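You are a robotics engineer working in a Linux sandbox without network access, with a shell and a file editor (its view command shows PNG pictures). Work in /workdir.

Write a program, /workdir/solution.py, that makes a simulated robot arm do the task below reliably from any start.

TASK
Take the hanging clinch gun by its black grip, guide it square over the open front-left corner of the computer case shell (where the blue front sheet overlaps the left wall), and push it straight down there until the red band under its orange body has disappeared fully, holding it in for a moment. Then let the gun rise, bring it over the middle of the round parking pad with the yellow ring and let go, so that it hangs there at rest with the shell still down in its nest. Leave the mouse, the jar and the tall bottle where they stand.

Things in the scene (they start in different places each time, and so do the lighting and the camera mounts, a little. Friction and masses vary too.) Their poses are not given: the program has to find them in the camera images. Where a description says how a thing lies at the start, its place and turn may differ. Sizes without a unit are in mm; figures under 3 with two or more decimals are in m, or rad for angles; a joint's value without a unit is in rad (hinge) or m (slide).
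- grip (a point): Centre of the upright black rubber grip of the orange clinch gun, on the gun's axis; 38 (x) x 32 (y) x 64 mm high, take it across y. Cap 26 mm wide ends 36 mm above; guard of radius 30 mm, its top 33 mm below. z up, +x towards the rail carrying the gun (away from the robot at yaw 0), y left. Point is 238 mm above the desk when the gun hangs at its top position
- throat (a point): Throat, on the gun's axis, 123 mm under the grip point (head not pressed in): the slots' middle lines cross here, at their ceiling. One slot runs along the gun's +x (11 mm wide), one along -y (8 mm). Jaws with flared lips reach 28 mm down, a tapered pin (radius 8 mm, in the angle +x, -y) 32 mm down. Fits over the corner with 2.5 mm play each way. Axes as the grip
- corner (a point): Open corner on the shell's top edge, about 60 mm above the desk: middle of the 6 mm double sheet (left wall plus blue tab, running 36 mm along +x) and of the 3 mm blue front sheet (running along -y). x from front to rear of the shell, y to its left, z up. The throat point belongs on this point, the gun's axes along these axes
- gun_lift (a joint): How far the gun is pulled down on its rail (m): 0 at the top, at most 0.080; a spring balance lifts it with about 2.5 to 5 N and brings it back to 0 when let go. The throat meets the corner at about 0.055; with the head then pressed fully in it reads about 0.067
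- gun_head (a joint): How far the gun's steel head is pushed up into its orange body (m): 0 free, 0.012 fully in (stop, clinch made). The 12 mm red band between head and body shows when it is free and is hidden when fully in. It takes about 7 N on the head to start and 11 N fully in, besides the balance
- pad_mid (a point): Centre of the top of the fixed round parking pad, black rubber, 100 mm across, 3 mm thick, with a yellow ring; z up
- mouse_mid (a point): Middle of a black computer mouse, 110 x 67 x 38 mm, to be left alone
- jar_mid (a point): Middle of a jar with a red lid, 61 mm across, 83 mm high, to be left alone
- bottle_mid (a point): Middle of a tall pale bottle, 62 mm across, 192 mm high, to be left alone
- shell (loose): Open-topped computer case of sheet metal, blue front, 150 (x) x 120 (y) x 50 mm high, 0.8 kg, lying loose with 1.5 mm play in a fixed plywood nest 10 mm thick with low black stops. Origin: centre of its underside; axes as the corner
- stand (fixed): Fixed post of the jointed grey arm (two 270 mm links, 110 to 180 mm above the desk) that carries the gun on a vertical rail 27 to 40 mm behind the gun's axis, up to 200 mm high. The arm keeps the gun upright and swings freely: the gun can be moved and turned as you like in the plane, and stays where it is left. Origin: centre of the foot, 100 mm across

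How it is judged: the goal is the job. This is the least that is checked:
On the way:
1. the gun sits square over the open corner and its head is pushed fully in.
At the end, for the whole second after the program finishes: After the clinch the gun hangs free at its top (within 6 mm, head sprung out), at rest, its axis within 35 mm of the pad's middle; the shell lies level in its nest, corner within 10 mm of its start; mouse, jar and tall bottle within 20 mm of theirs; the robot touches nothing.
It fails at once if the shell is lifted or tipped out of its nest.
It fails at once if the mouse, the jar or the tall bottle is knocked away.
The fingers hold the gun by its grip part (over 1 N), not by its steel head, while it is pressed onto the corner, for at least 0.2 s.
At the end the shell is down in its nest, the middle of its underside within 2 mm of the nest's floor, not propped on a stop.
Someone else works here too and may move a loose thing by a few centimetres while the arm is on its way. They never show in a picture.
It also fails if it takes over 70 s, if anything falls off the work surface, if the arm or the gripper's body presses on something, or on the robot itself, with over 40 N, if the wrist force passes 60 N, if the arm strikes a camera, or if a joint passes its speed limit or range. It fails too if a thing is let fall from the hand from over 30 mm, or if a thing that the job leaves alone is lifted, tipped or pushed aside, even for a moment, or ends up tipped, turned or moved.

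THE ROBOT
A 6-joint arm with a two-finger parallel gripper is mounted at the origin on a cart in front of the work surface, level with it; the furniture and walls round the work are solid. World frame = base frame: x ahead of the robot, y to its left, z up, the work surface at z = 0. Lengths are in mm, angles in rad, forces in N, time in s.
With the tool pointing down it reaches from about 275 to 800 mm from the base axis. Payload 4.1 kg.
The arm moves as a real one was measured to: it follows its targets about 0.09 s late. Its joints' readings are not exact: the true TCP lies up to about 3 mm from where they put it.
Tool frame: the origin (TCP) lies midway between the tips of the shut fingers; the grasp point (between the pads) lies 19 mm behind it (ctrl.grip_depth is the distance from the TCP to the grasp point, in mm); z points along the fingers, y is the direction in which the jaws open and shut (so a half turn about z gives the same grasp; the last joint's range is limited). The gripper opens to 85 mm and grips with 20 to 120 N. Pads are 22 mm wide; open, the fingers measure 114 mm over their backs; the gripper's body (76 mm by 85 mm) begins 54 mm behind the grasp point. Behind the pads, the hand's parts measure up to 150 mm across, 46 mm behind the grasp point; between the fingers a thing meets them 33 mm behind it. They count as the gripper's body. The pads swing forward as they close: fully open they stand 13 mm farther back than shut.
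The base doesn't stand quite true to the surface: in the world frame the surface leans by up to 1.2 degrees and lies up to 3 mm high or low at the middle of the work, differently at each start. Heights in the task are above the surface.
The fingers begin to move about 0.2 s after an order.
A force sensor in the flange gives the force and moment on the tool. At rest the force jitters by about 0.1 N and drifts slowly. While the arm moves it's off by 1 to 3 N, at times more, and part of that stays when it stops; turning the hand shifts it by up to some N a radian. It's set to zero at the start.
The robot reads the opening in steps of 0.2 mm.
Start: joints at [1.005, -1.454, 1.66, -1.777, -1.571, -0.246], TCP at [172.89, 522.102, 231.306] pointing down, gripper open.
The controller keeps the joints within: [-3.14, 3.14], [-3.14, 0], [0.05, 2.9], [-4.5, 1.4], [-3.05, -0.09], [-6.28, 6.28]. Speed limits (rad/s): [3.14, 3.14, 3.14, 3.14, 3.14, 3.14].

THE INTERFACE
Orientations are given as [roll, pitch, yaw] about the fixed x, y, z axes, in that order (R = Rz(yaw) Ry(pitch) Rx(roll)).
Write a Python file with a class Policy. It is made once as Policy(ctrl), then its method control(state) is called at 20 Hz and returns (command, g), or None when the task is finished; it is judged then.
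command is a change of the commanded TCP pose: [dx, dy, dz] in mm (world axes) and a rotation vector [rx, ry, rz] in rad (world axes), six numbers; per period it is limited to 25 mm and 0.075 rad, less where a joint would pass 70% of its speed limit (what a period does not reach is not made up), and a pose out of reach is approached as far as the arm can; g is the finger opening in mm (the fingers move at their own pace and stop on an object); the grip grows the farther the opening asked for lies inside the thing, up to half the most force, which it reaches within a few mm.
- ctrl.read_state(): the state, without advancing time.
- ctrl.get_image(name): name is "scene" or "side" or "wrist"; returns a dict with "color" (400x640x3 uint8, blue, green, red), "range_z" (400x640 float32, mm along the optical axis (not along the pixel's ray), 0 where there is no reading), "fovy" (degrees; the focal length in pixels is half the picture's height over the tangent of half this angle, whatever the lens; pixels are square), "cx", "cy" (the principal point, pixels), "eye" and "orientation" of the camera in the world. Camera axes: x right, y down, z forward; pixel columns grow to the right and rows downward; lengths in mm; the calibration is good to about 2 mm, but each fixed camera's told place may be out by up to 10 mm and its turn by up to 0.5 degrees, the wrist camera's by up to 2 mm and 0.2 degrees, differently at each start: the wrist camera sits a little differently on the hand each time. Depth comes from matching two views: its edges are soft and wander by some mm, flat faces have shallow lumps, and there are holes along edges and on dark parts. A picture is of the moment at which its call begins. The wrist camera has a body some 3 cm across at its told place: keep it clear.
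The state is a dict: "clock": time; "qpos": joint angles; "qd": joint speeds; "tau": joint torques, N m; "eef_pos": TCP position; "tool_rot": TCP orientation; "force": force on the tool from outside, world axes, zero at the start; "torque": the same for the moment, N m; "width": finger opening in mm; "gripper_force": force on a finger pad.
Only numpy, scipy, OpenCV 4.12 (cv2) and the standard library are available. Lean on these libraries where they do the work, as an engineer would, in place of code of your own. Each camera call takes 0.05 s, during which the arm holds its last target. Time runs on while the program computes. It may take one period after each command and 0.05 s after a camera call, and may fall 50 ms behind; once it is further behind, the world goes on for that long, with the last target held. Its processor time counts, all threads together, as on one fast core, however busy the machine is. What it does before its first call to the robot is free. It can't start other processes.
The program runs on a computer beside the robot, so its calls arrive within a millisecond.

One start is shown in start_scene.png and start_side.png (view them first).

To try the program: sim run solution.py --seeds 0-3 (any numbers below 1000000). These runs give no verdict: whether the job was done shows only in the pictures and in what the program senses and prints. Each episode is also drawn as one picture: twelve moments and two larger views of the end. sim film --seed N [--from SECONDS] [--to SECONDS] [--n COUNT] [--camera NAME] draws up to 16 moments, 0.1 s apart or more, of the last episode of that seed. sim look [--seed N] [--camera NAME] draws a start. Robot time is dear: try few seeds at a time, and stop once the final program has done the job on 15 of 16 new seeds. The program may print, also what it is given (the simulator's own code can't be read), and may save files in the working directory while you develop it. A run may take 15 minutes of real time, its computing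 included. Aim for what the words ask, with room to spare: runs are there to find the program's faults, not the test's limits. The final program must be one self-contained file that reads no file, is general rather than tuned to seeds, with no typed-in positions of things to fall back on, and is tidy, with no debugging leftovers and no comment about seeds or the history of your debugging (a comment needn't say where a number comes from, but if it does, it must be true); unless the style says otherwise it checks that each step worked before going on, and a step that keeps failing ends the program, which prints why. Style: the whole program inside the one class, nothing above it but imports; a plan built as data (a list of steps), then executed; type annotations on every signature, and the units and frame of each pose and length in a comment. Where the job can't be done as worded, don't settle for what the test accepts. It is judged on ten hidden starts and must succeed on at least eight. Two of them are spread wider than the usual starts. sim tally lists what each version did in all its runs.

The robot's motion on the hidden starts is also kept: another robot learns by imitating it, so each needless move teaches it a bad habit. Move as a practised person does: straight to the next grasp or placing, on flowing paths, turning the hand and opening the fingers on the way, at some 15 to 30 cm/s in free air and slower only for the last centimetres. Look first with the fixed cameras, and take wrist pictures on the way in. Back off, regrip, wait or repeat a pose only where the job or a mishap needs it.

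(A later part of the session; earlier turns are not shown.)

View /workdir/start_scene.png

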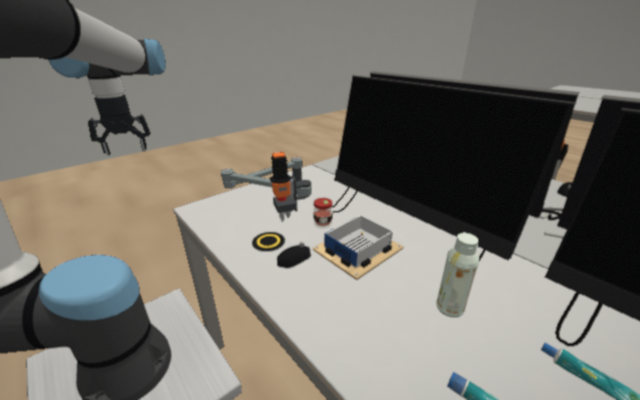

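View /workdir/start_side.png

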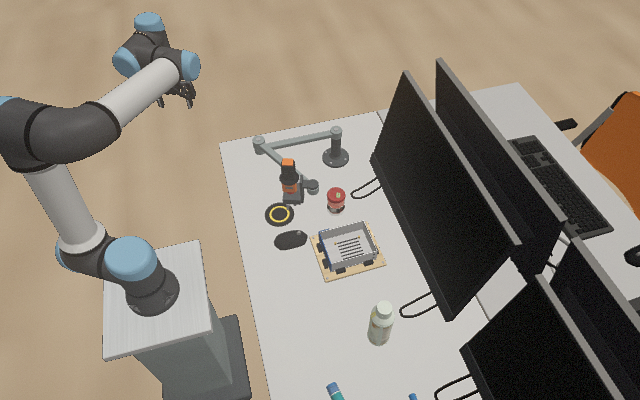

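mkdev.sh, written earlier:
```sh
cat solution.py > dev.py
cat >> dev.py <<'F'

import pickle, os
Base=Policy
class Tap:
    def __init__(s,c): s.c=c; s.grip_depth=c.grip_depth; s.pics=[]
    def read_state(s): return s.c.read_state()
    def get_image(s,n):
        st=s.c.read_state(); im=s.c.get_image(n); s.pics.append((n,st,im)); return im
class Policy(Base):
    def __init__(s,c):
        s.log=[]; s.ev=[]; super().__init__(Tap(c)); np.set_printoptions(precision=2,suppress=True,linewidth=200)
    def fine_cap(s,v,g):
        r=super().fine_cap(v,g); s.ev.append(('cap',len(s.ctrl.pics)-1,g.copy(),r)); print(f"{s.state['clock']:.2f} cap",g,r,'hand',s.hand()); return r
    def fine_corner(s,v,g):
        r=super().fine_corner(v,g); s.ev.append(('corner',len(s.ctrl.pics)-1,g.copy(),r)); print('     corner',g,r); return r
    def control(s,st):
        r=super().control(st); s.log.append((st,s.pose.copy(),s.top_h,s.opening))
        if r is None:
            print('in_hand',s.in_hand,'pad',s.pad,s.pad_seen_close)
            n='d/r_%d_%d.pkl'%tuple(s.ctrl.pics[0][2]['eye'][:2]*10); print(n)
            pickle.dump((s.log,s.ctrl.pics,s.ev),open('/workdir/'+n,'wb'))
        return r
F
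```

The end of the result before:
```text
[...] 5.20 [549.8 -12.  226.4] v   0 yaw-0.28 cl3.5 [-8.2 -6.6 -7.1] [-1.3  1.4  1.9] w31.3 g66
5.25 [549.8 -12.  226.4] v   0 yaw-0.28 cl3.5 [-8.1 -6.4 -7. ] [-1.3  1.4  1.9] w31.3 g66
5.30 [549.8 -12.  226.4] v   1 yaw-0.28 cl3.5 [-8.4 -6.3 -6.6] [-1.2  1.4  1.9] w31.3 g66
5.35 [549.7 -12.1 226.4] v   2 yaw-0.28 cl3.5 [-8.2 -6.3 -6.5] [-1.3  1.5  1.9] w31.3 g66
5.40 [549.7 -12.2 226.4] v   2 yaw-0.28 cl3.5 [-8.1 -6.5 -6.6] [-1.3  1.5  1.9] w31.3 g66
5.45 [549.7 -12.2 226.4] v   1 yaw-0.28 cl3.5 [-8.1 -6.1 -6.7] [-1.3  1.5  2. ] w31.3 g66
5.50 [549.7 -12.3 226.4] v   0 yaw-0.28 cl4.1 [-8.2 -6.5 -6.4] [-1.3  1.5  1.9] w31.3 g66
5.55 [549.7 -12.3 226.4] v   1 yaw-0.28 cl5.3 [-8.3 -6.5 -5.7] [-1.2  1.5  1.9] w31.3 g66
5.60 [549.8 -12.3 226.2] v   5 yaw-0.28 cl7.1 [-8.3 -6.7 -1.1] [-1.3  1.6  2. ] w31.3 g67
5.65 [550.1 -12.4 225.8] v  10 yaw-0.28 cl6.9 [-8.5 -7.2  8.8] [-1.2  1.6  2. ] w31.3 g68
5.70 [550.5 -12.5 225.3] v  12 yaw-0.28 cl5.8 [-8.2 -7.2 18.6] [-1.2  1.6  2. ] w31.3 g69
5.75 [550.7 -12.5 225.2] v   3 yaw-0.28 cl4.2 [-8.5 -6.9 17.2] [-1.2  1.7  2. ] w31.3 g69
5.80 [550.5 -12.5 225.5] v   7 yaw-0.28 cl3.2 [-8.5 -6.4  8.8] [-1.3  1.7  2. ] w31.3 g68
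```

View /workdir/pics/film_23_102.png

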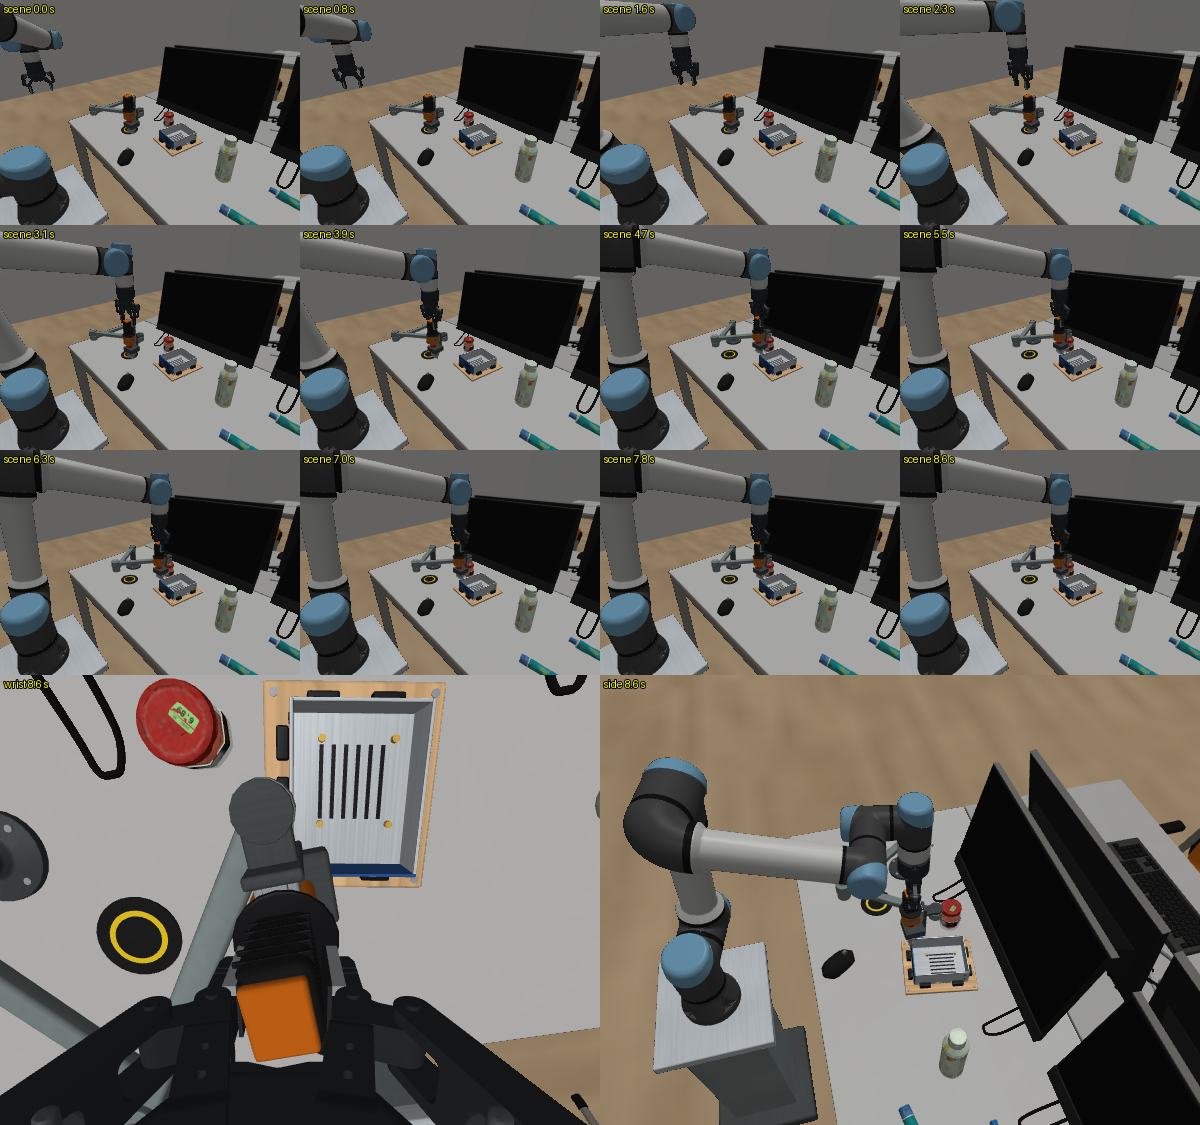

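```bash
cd /workdir; python3 - <<'E'
from off import *
import glob
rows=[]
for f in ['d/r_3417_-7386.pkl','d/r_3445_-6992.pkl','d/old/r_3119_-7039.pkl']:
    log,pics,ev=pickle.load(open(f,'rb'))
    p=Policy(C({n:im for n,st,im in pics[:2]},pics[0][1])); list(p.survey()); print(f,p.post,p.gun,p.corner)
    I=[]
    for k,i,g,r in [e for e in ev if e[0]=='cap'][2:5]:
        p.ctrl=C({'wrist':pics[i][2]},pics[i][1]); v=p.look('wrist')
        a=p.rectify(v,np.r_[r[:2],g[2]],165,np.arange(110,-90,-1/3),np.arange(140,-60,-1/3)); a=np.clip(a*1.5,0,255).astype('u1')
        cv2.circle(a,(420,330),90,(0,255,0)); cv2.circle(a,(420,120),3,(0,255,0));I.append(a)
        to=p.post-r[:2]-70*p.turn(g[2])[:,0]; l=np.arctan2(to[1],to[0])+np.arccos(np.linalg.norm(to)/540); print('  fold',np.pi+g[2]-l,pics[i][1]['torque'])
    rows.append(np.hstack(I))
cv2.imwrite('a.png',np.vstack(rows))
L=pickle.load(open('d/w0.pkl','rb'))
cv2.imwrite('b.png',np.hstack([cv2.resize(np.clip(L[i][1]['color'][y:y+200,x:x+200]*2.,0,255).astype('u1'),None,fx=4,fy=4,interpolation=cv2.INTER_CUBIC) for i,x,y in((6,410,110),(7,440,100))]))
E
```

View /workdir/a.png

View /workdir/b.png

```text
d/r_3417_-7386.pkl [622.27  312.289] [421.41   73.837   0.033] [557.283  18.187  -0.157]
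  fold 0.9281483349302331 [0.406 0.373 0.097]
  fold 0.587944655505197 [-1.26   3.77   3.675]
  fold 0.39977743655910025 [-5.18   8.222  8.984]
d/r_3445_-6992.pkl [660.228 359.018] [453.14  155.983  -0.003] [549.114 -10.899  -0.262]
  fold 0.7884388491442786 [0.221 0.051 0.048]
  fold 0.6879839955768059 [-0.074  0.942  0.995]
  fold 0.6439564987035049 [-1.283  1.44   1.854]
d/old/r_3119_-7039.pkl [635.013 415.632] [390.448 205.067  -0.215] [429.186  80.154  -0.314]
  fold 0.9739430970743235 [0.389 0.199 0.121]
  fold 0.8803164513016744 [-0.037  0.08   0.121]
  fold 0.8975697576243378 [-0.115  1.963 -0.018]
```

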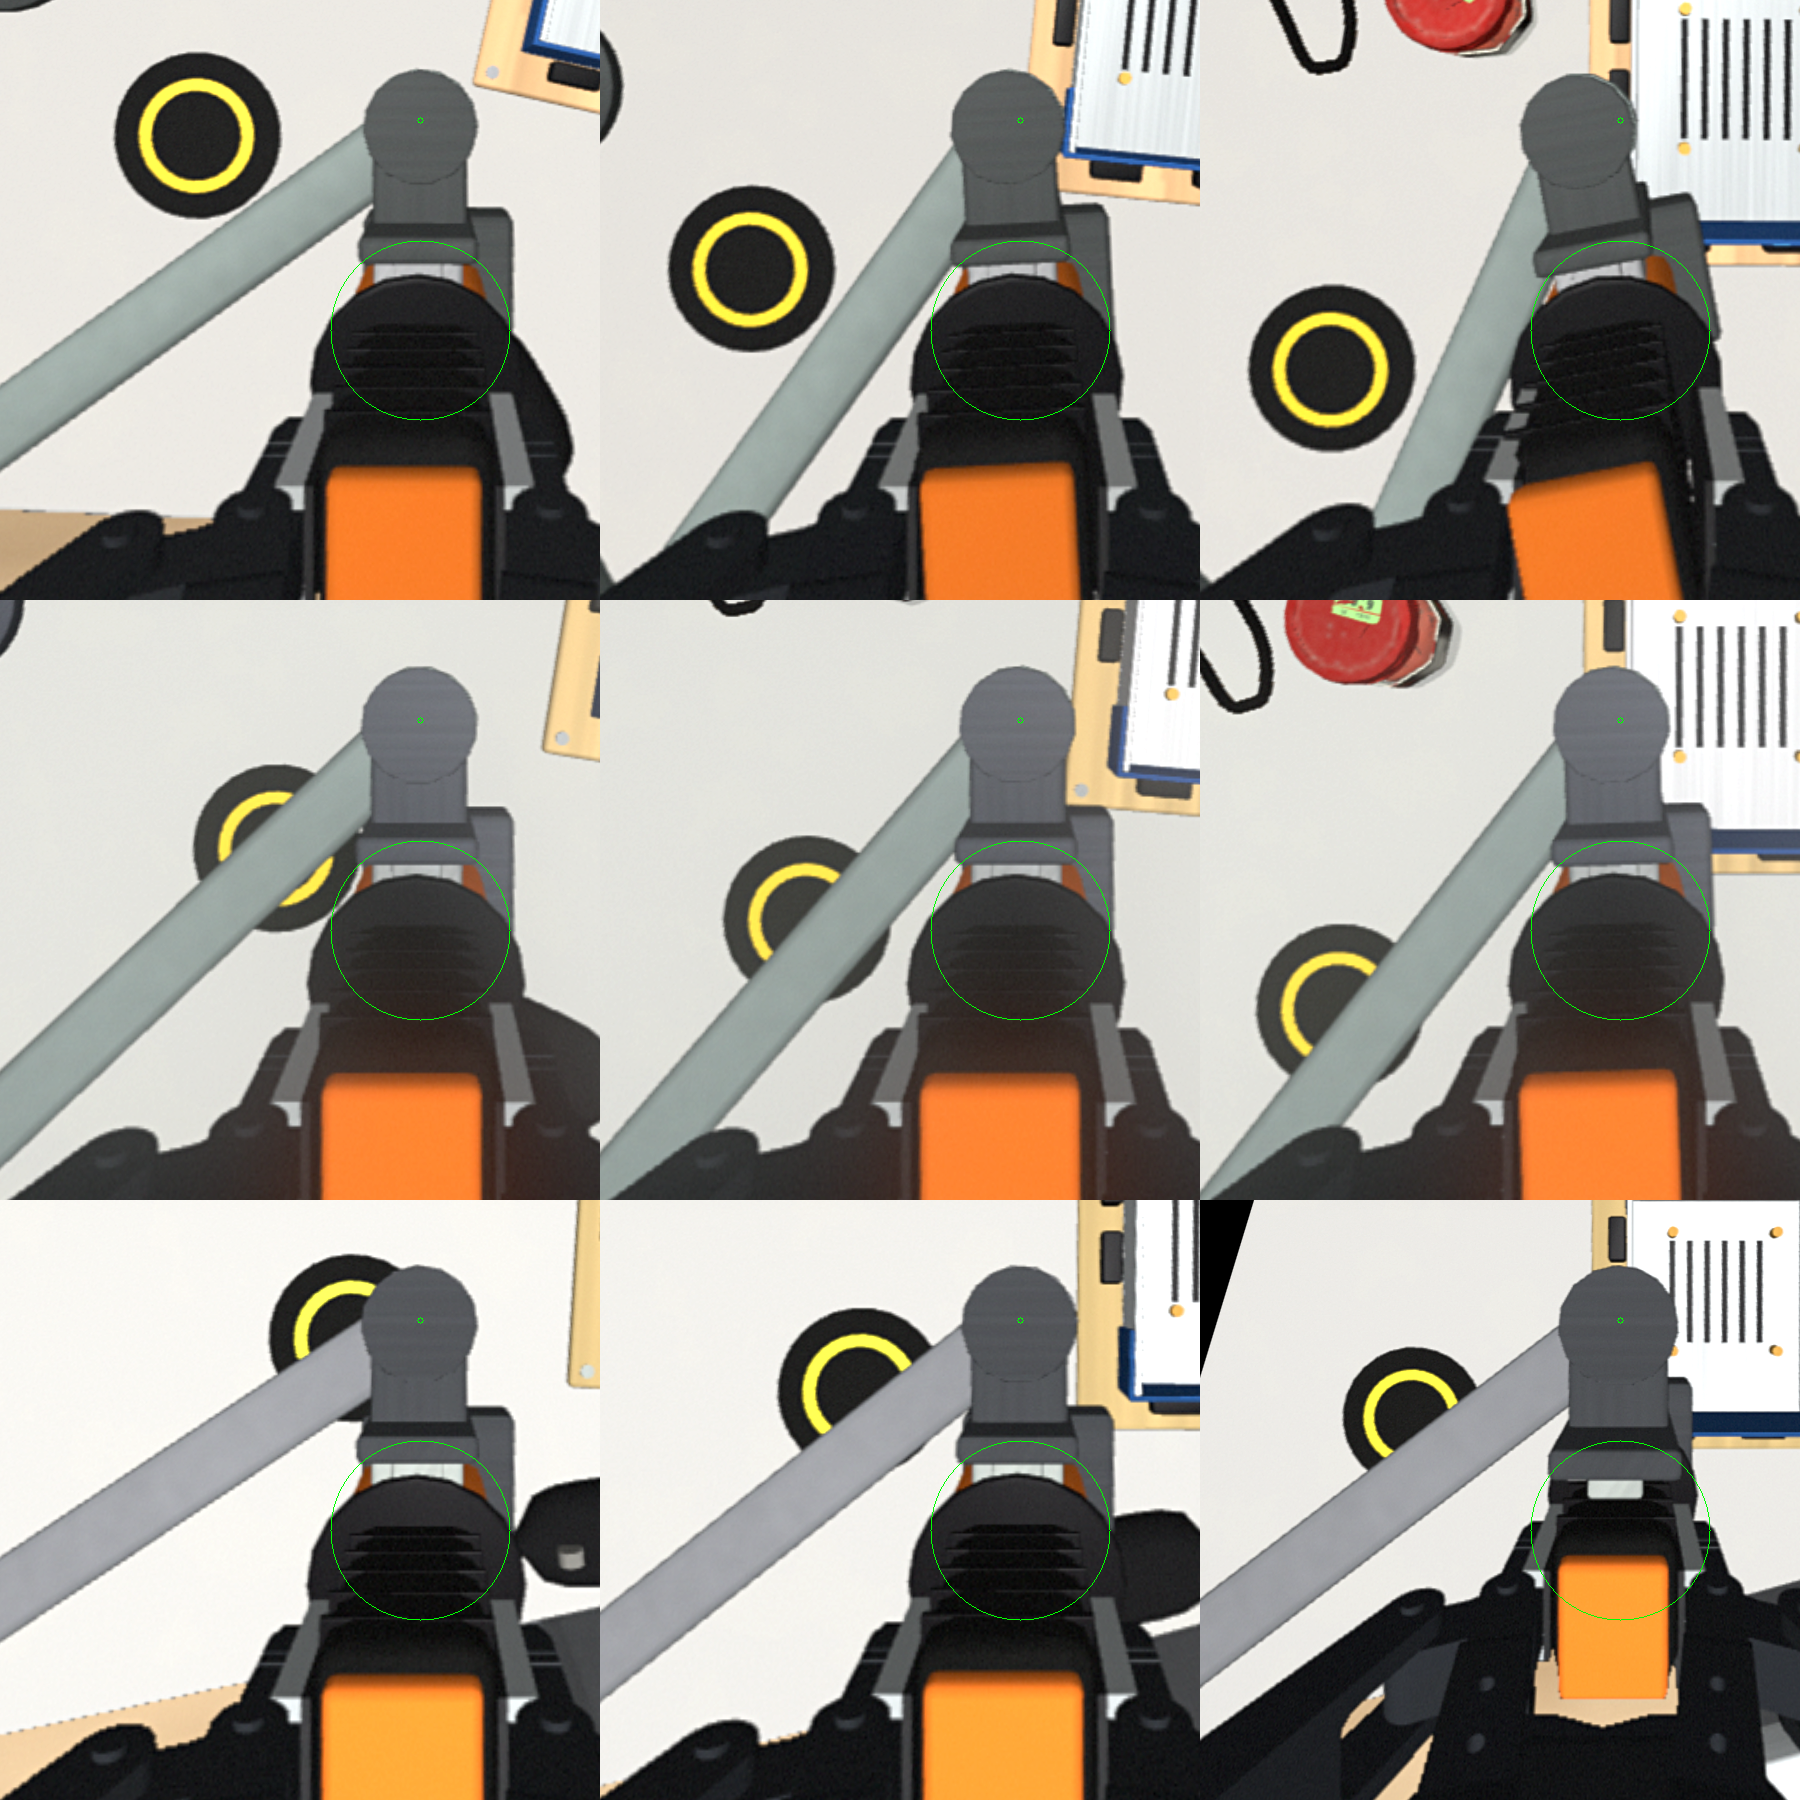

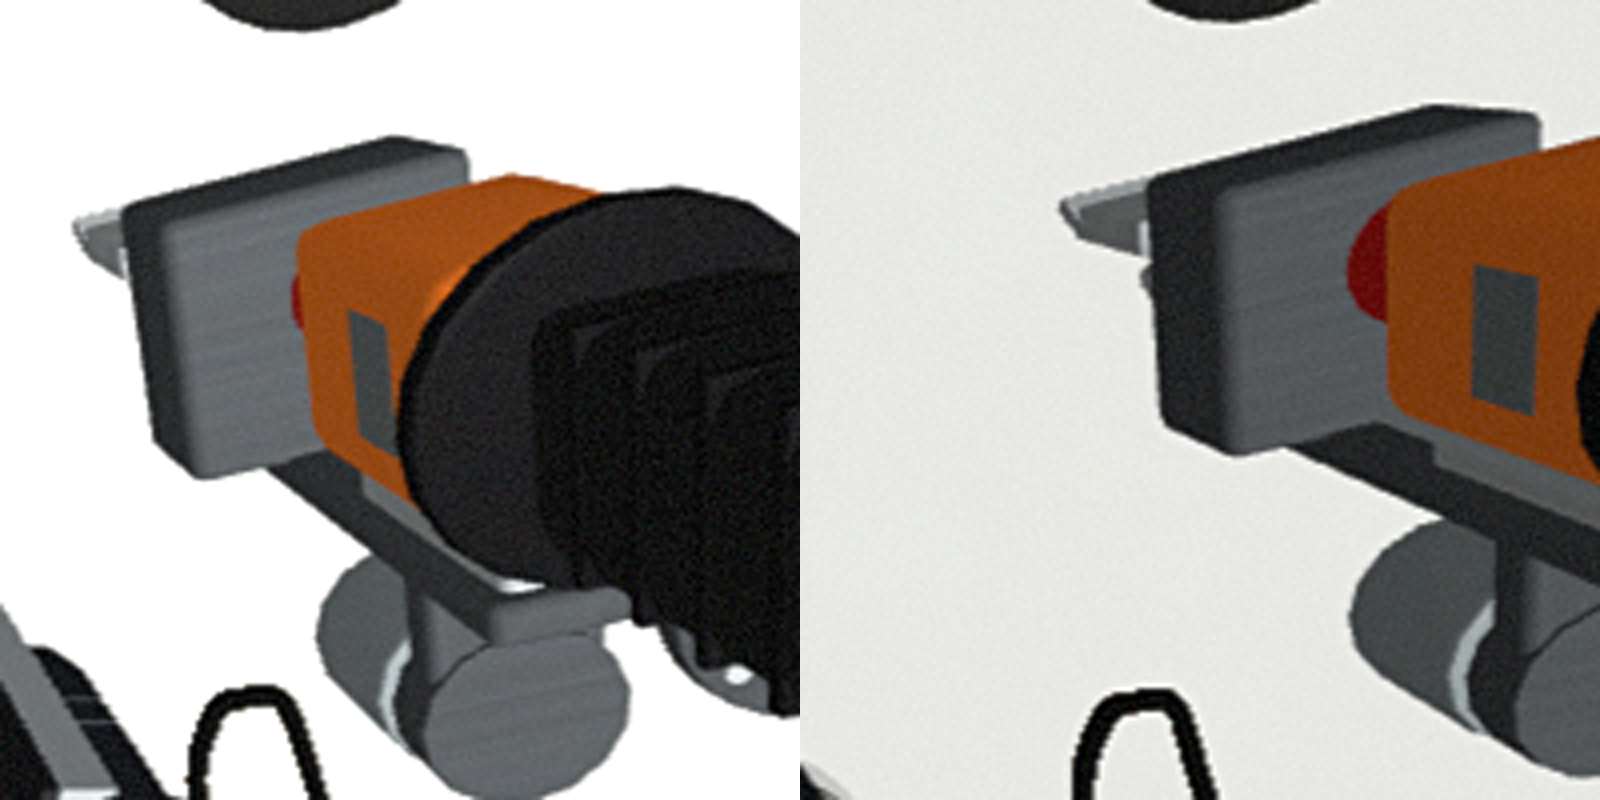

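```bash
cd /workdir; python3 - <<'E'
import numpy as np
r=np.random.default_rng(0);N=100000
c=np.c_[r.uniform(470,630,N),r.uniform(-190,10,N)];y=r.uniform(-.3,.3,N);post=np.c_[r.uniform(620,690,N),r.uniform(310,420,N)]
ex=np.c_[np.cos(y),np.sin(y)];ey=np.c_[-np.sin(y),np.cos(y)]
hub=c-3.5*ex+60*ey;t=post-hub;d=np.linalg.norm(t,axis=1)
f=np.pi+y-np.arctan2(t[:,1],t[:,0])-np.arccos(np.minimum(d/540,1))
for k in(.75,.7,.65,.6,.55,.5,.45,.4):print(k,(f<k).mean())
print('span>',[(k,(d>k).mean()) for k in(500,520,540)])
E
cp dev.py inj.py; cat >> inj.py <<'E'
Dev=Policy
class Policy(Dev):
    def clinch(s):
        base=s.corner.copy()
        for d,piv in((.10,(0,0)),(.16,(10,-15)),(.22,(12,-18))):
            piv=np.array(piv,float); g=np.r_[s.corner[:2]+s.turn(s.corner[2])@piv-s.turn(s.corner[2]+d)@piv,s.corner[2]+d]
            s.move_across(s.hand_place(g),100.); yield from s.settle()
            print('SKEW',d,piv,s.state['clock'],(yield from super().clinch()))
            s.halt(); yield from s.rise(); yield from s.settle()
        s.runner=iter(()); yield
E
mv d/r_* d/old/; sim run inj.py --seeds 10;  python3 lg.py d/r_* 4.5 20 | awk 'NR%3==0'
```

```text
0.75 0.08918
0.7 0.06368
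0.65 0.04383
0.6 0.02832
0.55 0.0174
0.5 0.00973
0.45 0.00527
0.4 0.00253
span> [(500, np.float64(0.10128)), (520, np.float64(0.04978)), (540, np.float64(0.01642))]
seed 10: ran (16.06 s, 0.06 s of it while the program computed)
  peaks (forces smoothed over 0.04 s; joint_speed as a share of its limit): {'wrist_N': 32.28, 'joint_speed': 0.26}
  printed:
    1.91 cap [439.66  94.88  -0.18] [439.26  94.07 273.95] hand [387.69 176.13 304.84   0.02]
    2.31 cap [440.69  92.91  -0.17] [439.66  92.83 274.05] hand [434.1  102.19 305.38  -0.17]
         corner [458.49 -83.46   0.1 ] [459.81 -84.76   0.11]
    4.06 cap [446.75  32.7   -0.07] [446.9   33.06 271.01] hand [447.93  22.27 228.55  -0.06]
         corner [459.81 -84.76   0.11] [459.22 -85.49   0.11]
    4.41 cap [454.15 -33.96   0.03] [454.03 -33.96 271.01] hand [455.1  -44.92 228.56   0.05]
         corner [459.22 -85.49   0.11] [458.62 -85.99   0.11]
    SKEW 0.1 [0. 0.] 5.1083 the jaws caught 15 mm short of the seat
    9.46 cap [456.78 -88.26   0.27] [456.54 -88.33 207.33] hand [456.88 -88.62 164.79   0.27]
         corner [458.62 -85.99   0.11] [458.67 -86.18   0.11]
    Pressed with 28 N, the gun 66.7 mm down and 3.0 mm from the corner.
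    SKEW 0.16 [ 10. -15.] 7.3083 None
    13.31 cap [455.63 -89.87   0.33] [455.4  -89.95 207.33] hand [455.75 -90.22 164.82   0.33]
         corner [458.67 -86.18   0.11] [459.31 -86.08   0.11]
    Pressed with 27 N, the gun 66.7 mm down and 5.5 mm from the corner.
    SKEW 0.22 [ 12. -18.] 11.2083 None
    in_hand [-0.    0.38] pad [494. 230.] True
    d/r_3368_-6900.pkl
seed 10 drawn, picture: /workdir/pics/film_26_10.png
1 run
4.61 [459.5 -68.3 230.2] v 167 yaw0.08 cl3.3 [1.8 0.1 1.9] [-0.  -0.1 -0. ] w31.3 g59
4.76 [461.  -85.5 230. ] v  77 yaw0.11 cl3.3 [1.  0.  2.3] [-0.3 -0.1 -0.1] w31.3 g59
4.91 [461.2 -88.6 229.9] v   4 yaw0.16 cl3.3 [0.8 0.9 2. ] [-0.  -0.  -0.1] w31.3 g59
5.06 [461.2 -88.6 229.9] v   0 yaw0.21 cl3.3 [0.9 1.3 2.4] [ 0. -0. -0.] w31.3 g59
5.21 [461.2 -88.6 229.6] v   6 yaw0.21 cl6.9 [0.2 1.5 3. ] [ 0.1  0.  -0. ] w31.3 g59
5.36 [461.2 -88.5 225.2] v  41 yaw0.21 cl15.8 [0.7 1.  3.8] [ 0.1  0.1 -0. ] w31.3 g59
5.51 [461.1 -88.4 216.1] v  67 yaw0.21 cl24.4 [1.1 1.6 4. ] [ 0.1  0.  -0. ] w31.3 g60
5.66 [461.  -88.3 208. ] v  48 yaw0.21 cl31.2 [0.3 1.3 4.5] [ 0.1  0.  -0. ] w31.3 g60
5.81 [461.  -88.3 201.2] v  45 yaw0.21 cl37.9 [0.5 1.2 4.6] [ 0.1  0.1 -0. ] w31.3 g60
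5.96 [460.9 -88.3 194.9] v  43 yaw0.21 cl44.7 [-2.8  2.5 13. ] [ 0.4  1.3 -0.1] w31.3 g61
6.11 [460.9 -88.3 189.6] v  20 yaw0.21 cl43.0 [-3.   1.6 13.6] [ 0.3  1.1 -0.1] w31.3 g61
6.26 [460.9 -88.3 191.9] v  31 yaw0.21 cl33.8 [-2.9  2.1 11.5] [ 0.3  1.  -0.1] w31.3 g61
6.41 [460.9 -88.4 201.9] v  83 yaw0.21 cl18.7 [1.4 1.6 1.9] [ 0.1 -0.1 -0. ] w31.3 g60
6.56 [461.1 -88.4 216.5] v  98 yaw0.21 cl6.7 [0.6 0.6 2.4] [0. 0. 0.] w31.3 g60
6.71 [461.2 -88.5 227.2] v  53 yaw0.21 cl3.1 [0.9 0.7 2.7] [0.1 0.1 0. ] w31.3 g60
6.86 [461.2 -88.6 230.2] v   7 yaw0.21 cl3.0 [0.6 1.  2.4] [ 0.1  0.  -0. ] w31.3 g60
7.01 [461.2 -88.6 230.3] v   2 yaw0.21 cl3.0 [1.1 1.  2.3] [ 0. -0. -0.] w31.3 g60
7.16 [459.9 -89.8 230.3] v  16 yaw0.25 cl3.0 [1.  0.5 2.3] [-0.  0. -0.] w31.3 g60
7.31 [459.2 -90.6 230.3] v   2 yaw0.27 cl3.6 [1.1 0.8 3. ] [-0.  0. -0.] w31.3 g60
7.46 [459.2 -90.6 229. ] v  17 yaw0.27 cl9.0 [0.9 1.5 4. ] [ 0.1  0.  -0. ] w31.3 g60
7.61 [459.2 -90.5 222.9] v  52 yaw0.27 cl18.9 [-0.1  1.1  4.2] [ 0.1  0.1 -0. ] w31.3 g60
7.76 [459.  -90.4 213.3] v  62 yaw0.27 cl26.5 [0.9 0.6 4. ] [0.1 0.  0. ] w31.3 g60
7.91 [459.  -90.4 205.9] v  45 yaw0.27 cl33.2 [0.1 0.9 4.6] [ 0.1  0.  -0.1] w31.3 g60
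8.06 [458.9 -90.3 199.3] v  42 yaw0.27 cl40.0 [-2.8  1.9 11.8] [ 0.4  1.  -0.1] w31.3 g61
8.21 [458.7 -90.3 192.4] v  51 yaw0.27 cl46.7 [-1.7  1.1  4.9] [ 0.1  0.6 -0.1] w31.1 g67
8.36 [458.6 -90.2 185.6] v  45 yaw0.27 cl53.5 [-1.6  1.2  6.2] [ 0.1  0.7 -0.1] w31.1 g67
8.51 [458.6 -90.2 178.9] v  45 yaw0.27 cl60.1 [-1.4  0.3  5.7] [ 0.   0.6 -0.1] w31.1 g67
8.66 [458.6 -90.1 173.1] v  36 yaw0.27 cl64.2 [-4.2  1.7 14.9] [ 0.5  1.4 -0.1] w31.1 g68
8.81 [458.5 -90.2 169.3] v  20 yaw0.27 cl66.5 [-4.   1.3 14.6] [ 0.5  1.2 -0.1] w31.1 g68
8.96 [458.5 -90.2 167.3] v  11 yaw0.27 cl67.7 [-3.2  1.4 16.1] [ 0.5  1.1 -0.1] w31.1 g68
9.11 [458.5 -90.2 166.3] v   4 yaw0.27 cl68.6 [-4.7  2.1 23.6] [ 0.9  1.8 -0.1] w31.1 g69
9.26 [458.6 -90.2 166.2] v   0 yaw0.27 cl68.6 [-8.   3.4 31.6] [ 1.4  2.8 -0.1] w31.1 g70
9.41 [458.6 -90.2 166.2] v   0 yaw0.27 cl68.6 [-7.9  3.3 31.1] [ 1.4  2.7 -0.1] w31.1 g70
9.71 [458.6 -90.2 166.2] v   0 yaw0.27 cl68.6 [-7.8  3.4 30.8] [ 1.4  2.7 -0.1] w31.1 g70
9.86 [458.6 -90.2 166.2] v   1 yaw0.27 cl66.8 [-7.1  3.1 28.6] [ 1.3  2.5 -0.1] w31.1 g70
10.01 [458.4 -90.1 168.3] v  30 yaw0.27 cl57.1 [-1.4  1.2 13.4] [ 0.4  0.6 -0.1] w31.1 g68
10.16 [458.5 -90.2 178.9] v  88 yaw0.27 cl41.2 [ 1.9 -0.   0.7] [-0.  -0.1 -0.1] w31.1 g66
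10.31 [458.4 -90.2 194.3] v 108 yaw0.27 cl24.8 [0.5 1.3 1.9] [ 0.1 -0.  -0. ] w31.1 g67
10.46 [458.6 -90.4 210.5] v 108 yaw0.27 cl10.2 [1.6 0.6 0.8] [ 0.1 -0.  -0. ] w31.1 g67
10.61 [458.8 -90.5 224.1] v  76 yaw0.27 cl3.5 [0.9 1.  2.7] [0.1 0.1 0. ] w31.1 g67
10.76 [458.8 -90.6 229.7] v  19 yaw0.27 cl3.0 [0.7 1.  3.3] [ 0.1  0.  -0. ] w31.1 g67
10.91 [458.8 -90.6 230.1] v   0 yaw0.27 cl3.0 [1.1 0.9 3.4] [ 0. -0. -0.] w31.1 g67
11.06 [458.4 -91.4 230.2] v  10 yaw0.30 cl3.0 [0.1 1.  2.1] [ 0.   0.  -0.1] w31.1 g67
11.21 [458.  -92.2 230.1] v   2 yaw0.33 cl3.6 [0.9 1.4 2.2] [ 0.  0. -0.] w31.1 g67
11.36 [458.  -92.2 228.9] v  17 yaw0.33 cl9.0 [0.8 0.7 3.3] [ 0.1  0.  -0. ] w31.1 g67
11.51 [458.  -92.1 222.8] v  52 yaw0.33 cl18.9 [0.9 0.9 4.6] [0.1 0.1 0. ] w31.1 g67
11.66 [457.9 -92.  213.2] v  62 yaw0.33 cl26.5 [0.8 1.6 3.7] [ 0.  0. -0.] w31.1 g67
11.81 [457.8 -91.9 205.8] v  46 yaw0.33 cl33.2 [0.3 1.1 4. ] [ 0.1  0.  -0. ] w31.1 g67
11.96 [457.7 -91.9 199.2] v  42 yaw0.33 cl40.0 [-2.4  1.9 11.5] [ 0.4  1.  -0.1] w31.1 g68
12.11 [457.5 -91.9 192.3] v  48 yaw0.33 cl46.7 [-1.1  1.1  5.5] [ 0.1  0.6 -0.1] w31.1 g68
12.26 [457.5 -91.8 185.5] v  45 yaw0.33 cl53.5 [-1.4  0.3  5.4] [ 0.1  0.7 -0.1] w31.1 g68
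12.41 [457.4 -91.8 178.7] v  46 yaw0.33 cl60.1 [-1.5 -0.   6.5] [ 0.   0.7 -0. ] w31.1 g68
12.56 [457.4 -91.7 172.9] v  36 yaw0.33 cl64.2 [-4.6  1.9 13.9] [ 0.5  1.4 -0.1] w31.1 g69
12.71 [457.4 -91.8 169.2] v  21 yaw0.33 cl66.5 [-2.9  1.5 15.5] [ 0.4  1.3 -0.1] w31.1 g70
12.86 [457.4 -91.8 167.2] v  11 yaw0.33 cl67.7 [-3.3  1.3 16.4] [ 0.5  1.3 -0.1] w31.1 g70
13.01 [457.4 -91.8 166.3] v   2 yaw0.33 cl68.3 [-6.9  3.3 26.4] [ 1.1  2.4 -0.1] w31.1 g71
13.16 [457.5 -91.8 166.2] v   0 yaw0.33 cl68.3 [-8.   3.6 30. ] [ 1.3  2.8 -0.1] w31.1 g71
13.31 [457.5 -91.8 166.2] v   0 yaw0.33 cl68.3 [-7.8  3.7 29.8] [ 1.3  2.8 -0.1] w31.1 g71
13.61 [457.5 -91.8 166.3] v   0 yaw0.33 cl68.3 [-8.1  3.8 29.6] [ 1.3  2.8 -0.1] w31.1 g71
13.76 [457.4 -91.7 166.4] v   3 yaw0.33 cl64.4 [-4.6  2.  18.4] [ 0.7  1.7 -0.1] w31.1 g70
13.91 [457.3 -91.8 171.1] v  51 yaw0.33 cl52.0 [-0.4  1.3 12.9] [ 0.2  0.7 -0.1] w31.1 g69
14.06 [457.3 -91.7 183.7] v  94 yaw0.33 cl35.7 [-0.3  1.1  2. ] [ 0.   0.1 -0. ] w31.1 g68
14.21 [457.4 -91.9 199.8] v 109 yaw0.33 cl19.4 [0.9 0.9 1.6] [0. 0. 0.] w31.1 g68
14.36 [457.6 -92.  215.8] v 103 yaw0.33 cl6.9 [0.2 1.3 2.2] [ 0.1  0.  -0. ] w31.1 g68
14.51 [457.8 -92.2 227. ] v  56 yaw0.33 cl3.1 [0.5 1.2 2.7] [0.2 0.1 0. ] w31.1 g68
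14.66 [457.8 -92.2 230.1] v   7 yaw0.33 cl3.0 [0.6 1.4 2.4] [ 0.1  0.  -0. ] w31.1 g68
```

```bash
cd /workdir; python3 - <<'E'
s=open('solution.py').read()
def rep(a,b):
    global s
    assert s.count(a)==1,a
    s=s.replace(a,b)
rep('''    LEAST_FOLD = 0.7  # angle at the hub (rad) at which the outer link touches the gun
''','''    LEAST_FOLD = 0.7  # angle at the hub between gun and outer link (rad) with the two lightly touching
    FOLD_GIVE = 0.07  # how much further the fold can be pushed without much force (rad)
''')
rep('''    CAP_SIZE = (32.0, 26.0)
''','''    CAP_SIZE = (32.0, 26.0)
    JAW_MID = (5.0, -19.0)  # turning about this point leaves the jaws the most play on the corner
    JAW_SKEW = 0.2  # the most turn that this play allows (rad)
''')
rep('''    BUMP_FORCE = 20.0
''','''    JAM_FORCE = 11.0  # the head is nearly in
    TOUCH_FORCE = 4.0
    BUMP_FORCE = 20.0
''')
rep('''            ("reach for the grip"''','''            ("bring the gun square to this corner", self.check_squareness, 1, None),
            ("reach for the grip"''')
rep('''    def reach(self)''','''    def check_squareness(self) -> Motion:
        """Make sure that the stand's link lets the gun turn far enough for its jaws to fit the corner."""
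        yield
        skew = self.least_skew()
        if skew > self.JAW_SKEW + self.FOLD_GIVE:
            return f"the stand's link stops the gun {np.degrees(skew):.0f} degrees short of square"
        return None

    def reach(self)''')
rep("self.carry(self.corner)","self.carry(self.seat())")
rep("self.move_across(self.hand_place(self.corner), self.CARRY_SPEED)","self.move_across(self.hand_place(self.seat()), self.CARRY_SPEED)")
rep('''        self.top_h = hand[2] + self.cap_top - cap[2]
''','''        self.top_h = hand[2] + self.cap_top - cap[2]
        self.correct_post(view, np.r_[cap[:2], hand[3]])
''')
a=s.index("    def clinch(self)"); b=s.index("        yield from self.wait(0.3)")
s=s[:a]+'''    def clinch(self) -> Motion:
        """Push straight down, yielding to the lips' guidance, until the head meets its stop; hold."""
        start = rest = self.state["force"].copy()
        speed = 0.0
        while True:
            lift = self.top_h - self.hand()[2]
            if lift < self.PIN_LIFT - 2.0:  # nothing touches the shell yet: learn the rail's drag
                rest = (rest + self.state["force"]) / 2
                if rest[2] - start[2] > self.BUMP_FORCE:
                    return "the gun does not slide down its rail"
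            force = self.state["force"] - rest
            if force[2] > self.PRESS_FORCE or lift > self.FULL_LIFT + 5.0:
                break
            on_lip = self.PIN_LIFT < lift < self.SEAT_LIFT - 4.0 and force[2] > self.TOUCH_FORCE
            if on_lip and force[2] > self.JAM_FORCE:
                return f"the jaws caught {self.SEAT_LIFT - lift:.0f} mm short of the seat"
            limit = np.interp(self.top_h - self.pose[2],
                              [self.PIN_LIFT - 8.0, self.PIN_LIFT, self.SEAT_LIFT + 2.0, self.FULL_LIFT + 0.5],
                              [70.0, 45.0, 45.0, 6.0])
            speed = min(speed + 12.0, 10.0 if on_lip else limit)
            give = np.clip(0.15 * force[:2], -0.5, 0.5) if on_lip else np.zeros(2)  # desk x, y (mm)
            self.add_stroke(np.r_[give, -speed * self.PERIOD, np.zeros(4)], self.PERIOD)
            yield
'''+s[b:]
rep('''        off = np.linalg.norm(cap[:2] - self.corner[:2])
        print(f"Pressed with {push:.0f} N, the gun {lift:.1f} mm down and {off:.1f} mm from the corner.")
''','''        off, skew = np.linalg.norm(cap[:2] - self.corner[:2]), np.degrees(abs(self.pose[3] - self.corner[2]))
        print(f"Pressed with {push:.0f} N: {lift:.1f} mm down, {off:.1f} mm and {skew:.1f} degrees off the corner.")
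''')
rep("if off > 6.0:","if off > 7.0:")
a=s.index("    def parking_yaw"); b=s.index("    def room")
s=s[:a]+'''    def linkage(self, xy: np.ndarray, yaws: np.ndarray) -> tuple:
        """The fold (rad) and the span from hub to post (mm), for the gun at [x, y] (desk frame) at each yaw."""
        to_post = self.post - xy - self.HUB_X * np.c_[np.cos(yaws), np.sin(yaws)]
        span = np.linalg.norm(to_post, axis=1)
        bend = self.elbow_side * np.arccos(np.minimum(span / (2 * self.LINK), 1.0))
        link = np.arctan2(to_post[:, 1], to_post[:, 0]) + bend
        return np.arccos(-np.cos(link - yaws)), span

    def least_skew(self) -> float:
        """How far short of square (rad) the outer link stops the gun over the corner; mostly 0."""
        skews = np.arange(0.0, 1.5, 0.005)
        folds, _ = self.linkage(self.corner[:2], self.corner[2] + self.elbow_side * skews)
        return float(skews[np.argmax(folds >= self.LEAST_FOLD)])

    def seat(self) -> np.ndarray:
        """The gun's place for the clinch: on the corner, and as square to it as the link allows."""
        yaw = self.corner[2] + self.elbow_side * min(self.least_skew(), self.JAW_SKEW)
        return np.r_[self.corner[:2] + (self.turn(self.corner[2]) - self.turn(yaw)) @ self.JAW_MID, yaw]

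    def parking_yaw(self) -> float:
        """The yaw nearest to the present one at which the jointed arm leaves the gun free over the pad."""
        yaws = self.goal[3] + np.array(sorted(np.arange(-1.0, 1.01, 0.05), key=abs))
        folds, spans = self.linkage(self.pad, yaws)
        slack = np.minimum(self.HUB_X * (folds - self.LEAST_FOLD), spans - self.LEAST_SPAN)  # mm
        return float(yaws[np.argmax(slack >= min(20.0, slack.max()))])

'''+s[b:]
a=s.index("    def note_stand"); b=s.index("    def note_gun")
s=s[:a]+'''    def follow_link(self, views: list, joint: np.ndarray, before: np.ndarray, height: float) -> np.ndarray:
        """Far end of the link at a height that starts at a joint, not running back to the one before (desk x, y)."""
        points = np.vstack([view.points[view.valid & (np.abs(view.height - height) < 10.0)] for view in views])
        angles = np.radians(np.arange(360.0))
        ways = np.c_[np.cos(angles), np.sin(angles)]
        stations = joint + ways[:, None] * np.linspace(0.25, 1.0, 12)[:, None] * self.LINK
        gaps = np.minimum(cKDTree(points[:, :2]).query(stations, distance_upper_bound=25.0)[0], 25.0).mean(axis=1)
        gaps = gaussian_filter1d(gaps, 3.0, mode="wrap")
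        gaps[ways @ (before - joint) > 0.97 * np.linalg.norm(before - joint)] = np.inf
        return joint + self.LINK * ways[np.argmin(gaps)]

    def note_stand(self, views: list) -> None:
        """Follow the two links from the gun's hub to the elbow and on to the post."""
        hub = self.gun[:2] + self.HUB_X * self.turn(self.gun[2])[:, 0]
        elbow = self.follow_link(views, hub, self.gun[:2], self.OUTER_LINK_H)
        self.post = self.follow_link(views, elbow, hub, self.INNER_LINK_H)
        self.elbow_side = np.sign(np.linalg.det([self.post - hub, elbow - hub]))

    def correct_post(self, view: SimpleNamespace, gun: np.ndarray) -> None:
        """Shift the post so that it agrees with the outer link as a wrist picture shows it."""
        hub = gun[:2] + self.HUB_X * self.turn(gun[2])[:, 0]
        inner = self.post - self.follow_link([view], hub, gun[:2], self.OUTER_LINK_H)
        miss = self.LINK - np.linalg.norm(inner)
        if abs(miss) < 40.0:
            self.post = self.post + miss * inner / np.linalg.norm(inner)

'''+s[b:]
open('solution.py','w').write(s)
m=open('mkdev.sh').read()
m=m.replace("    def control(s,st):","    def correct_post(s,v,g):\n        a=s.post.copy(); super().correct_post(v,g); print('     post',a,s.post,'fold',s.linkage(s.corner[:2],s.corner[2:]),s.least_skew())\n    def control(s,st):")
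open('mkdev.sh','w').write(m)
E
awk 'length>120{print FILENAME": "FNR}' solution.py; mv d/r_* d/old; sh mkdev.sh; sim run dev.py --seeds 104; python3 lg.py d/r_* 4.3 11 | awk 'NR%2==0'; sim run dev.py --seeds 102; sim run dev.py --seeds 5
```

```text
seed 104: stopped at 8.10 s: the force at the wrist passed 60 N (8.1 s, 0.05 s of it while the program computed)
  peaks (forces smoothed over 0.04 s; joint_speed as a share of its limit): {'wrist_N': 62.85, 'joint_speed': 0.2}
  printed:
    1.85 cap [459.56 160.54  -0.02] [459.04 159.68 274.97] hand [398.48 227.65 305.05   0.24]
    2.25 cap [459.55 158.94  -0.02] [458.79 158.7  275.  ] hand [452.77 165.5  304.52   0.  ]
         corner [549.11 -10.9   -0.26] [550.69  -9.28  -0.28]
    4.05 cap [493.12  95.35  -0.09] [493.33  94.96 272.44] hand [498.1   86.04 228.59  -0.1 ]
         corner [550.69  -9.28  -0.28] [549.71  -9.59  -0.28]
         post [660.23 359.02] [664.8  359.98] fold (array([0.66]), array([391.77])) 0.06
    4.35 cap [519.67  45.6   -0.14] [519.55  45.62 272.55] hand [524.38  36.68 228.6   -0.16]
         corner [549.71  -9.59  -0.28] [549.49  -9.81  -0.28]
         post [664.8  359.98] [671.99 363.26] fold (array([0.69]), array([396.17])) 0.02
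    7.20 cap [550.61 -10.11  -0.26] [550.13  -9.98 208.05] hand [550.58  -9.72 163.57  -0.26]
         corner [549.49  -9.81  -0.28] [549.03  -9.71  -0.28]
    Pressed with 26 N: 66.9 mm down, 1.1 mm and 1.3 degrees off the corner.
seed 104 drawn, picture: /workdir/pics/film_27_104.png
1 run
seed 102: ran (1.56 s, 0.06 s of it while the program computed)
  peaks (forces smoothed over 0.04 s; joint_speed as a share of its limit): {'wrist_N': 0.02, 'joint_speed': 0.0}
  printed:
    bring the gun square to this corner, try 1: the stand's link stops the gun 19 degrees short of square
    Giving up: could not bring the gun square to this corner.
    in_hand [0. 0.] pad None False
    d/r_3417_-7386.pkl
seed 102 drawn, picture: /workdir/pics/film_28_102.png
1 run
seed 5: stopped at 5.15 s: the force at the wrist passed 60 N (5.15 s, 0.06 s of it while the program computed)
  peaks (forces smoothed over 0.04 s; joint_speed as a share of its limit): {'wrist_N': 60.58, 'joint_speed': 0.25}
  printed:
    1.51 cap [397.61 244.01  -0.31] [396.86 243.33 273.67] hand [338.25 311.87 304.97   0.04]
    1.91 cap [397.8  241.23  -0.31] [396.76 241.69 273.65] hand [390.77 249.69 304.83  -0.29]
         corner [ 420.98 -119.28    0.1 ] None
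    4.46 cap [412.79   7.36  -0.04] [413.48   5.83 270.7 ] hand [413.46  -2.89 228.5   -0.03]
         corner [ 420.98 -119.28    0.1 ] [ 426.07 -123.54    0.1 ]
         post [632.7  434.93] [633.1  435.25] fold (array([1.92]), array([568.55])) 0.0
    4.81 cap [419.68 -60.71   0.03] [419.68 -60.71 270.83] hand [420.3  -69.93 228.53   0.04]
         corner [ 426.07 -123.54    0.1 ] [ 425.73 -123.83    0.1 ]
         post [633.1  435.25] [632.54 434.42] fold (array([1.92]), array([568.])) 0.0
seed 5 drawn, picture: /workdir/pics/film_29_5.png
1 run
Traceback (most recent call last):
  File "/workdir/lg.py", line 4, in <module>
    log,pics,ev=pickle.load(open(sys.argv[1],'rb')); a,b=map(float,sys.argv[2:4]); pp=None
                            ~~~~^^^^^^^^^^^^^^^^^^
FileNotFoundError: [Errno 2] No such file or directory: 'd/r_*'
```

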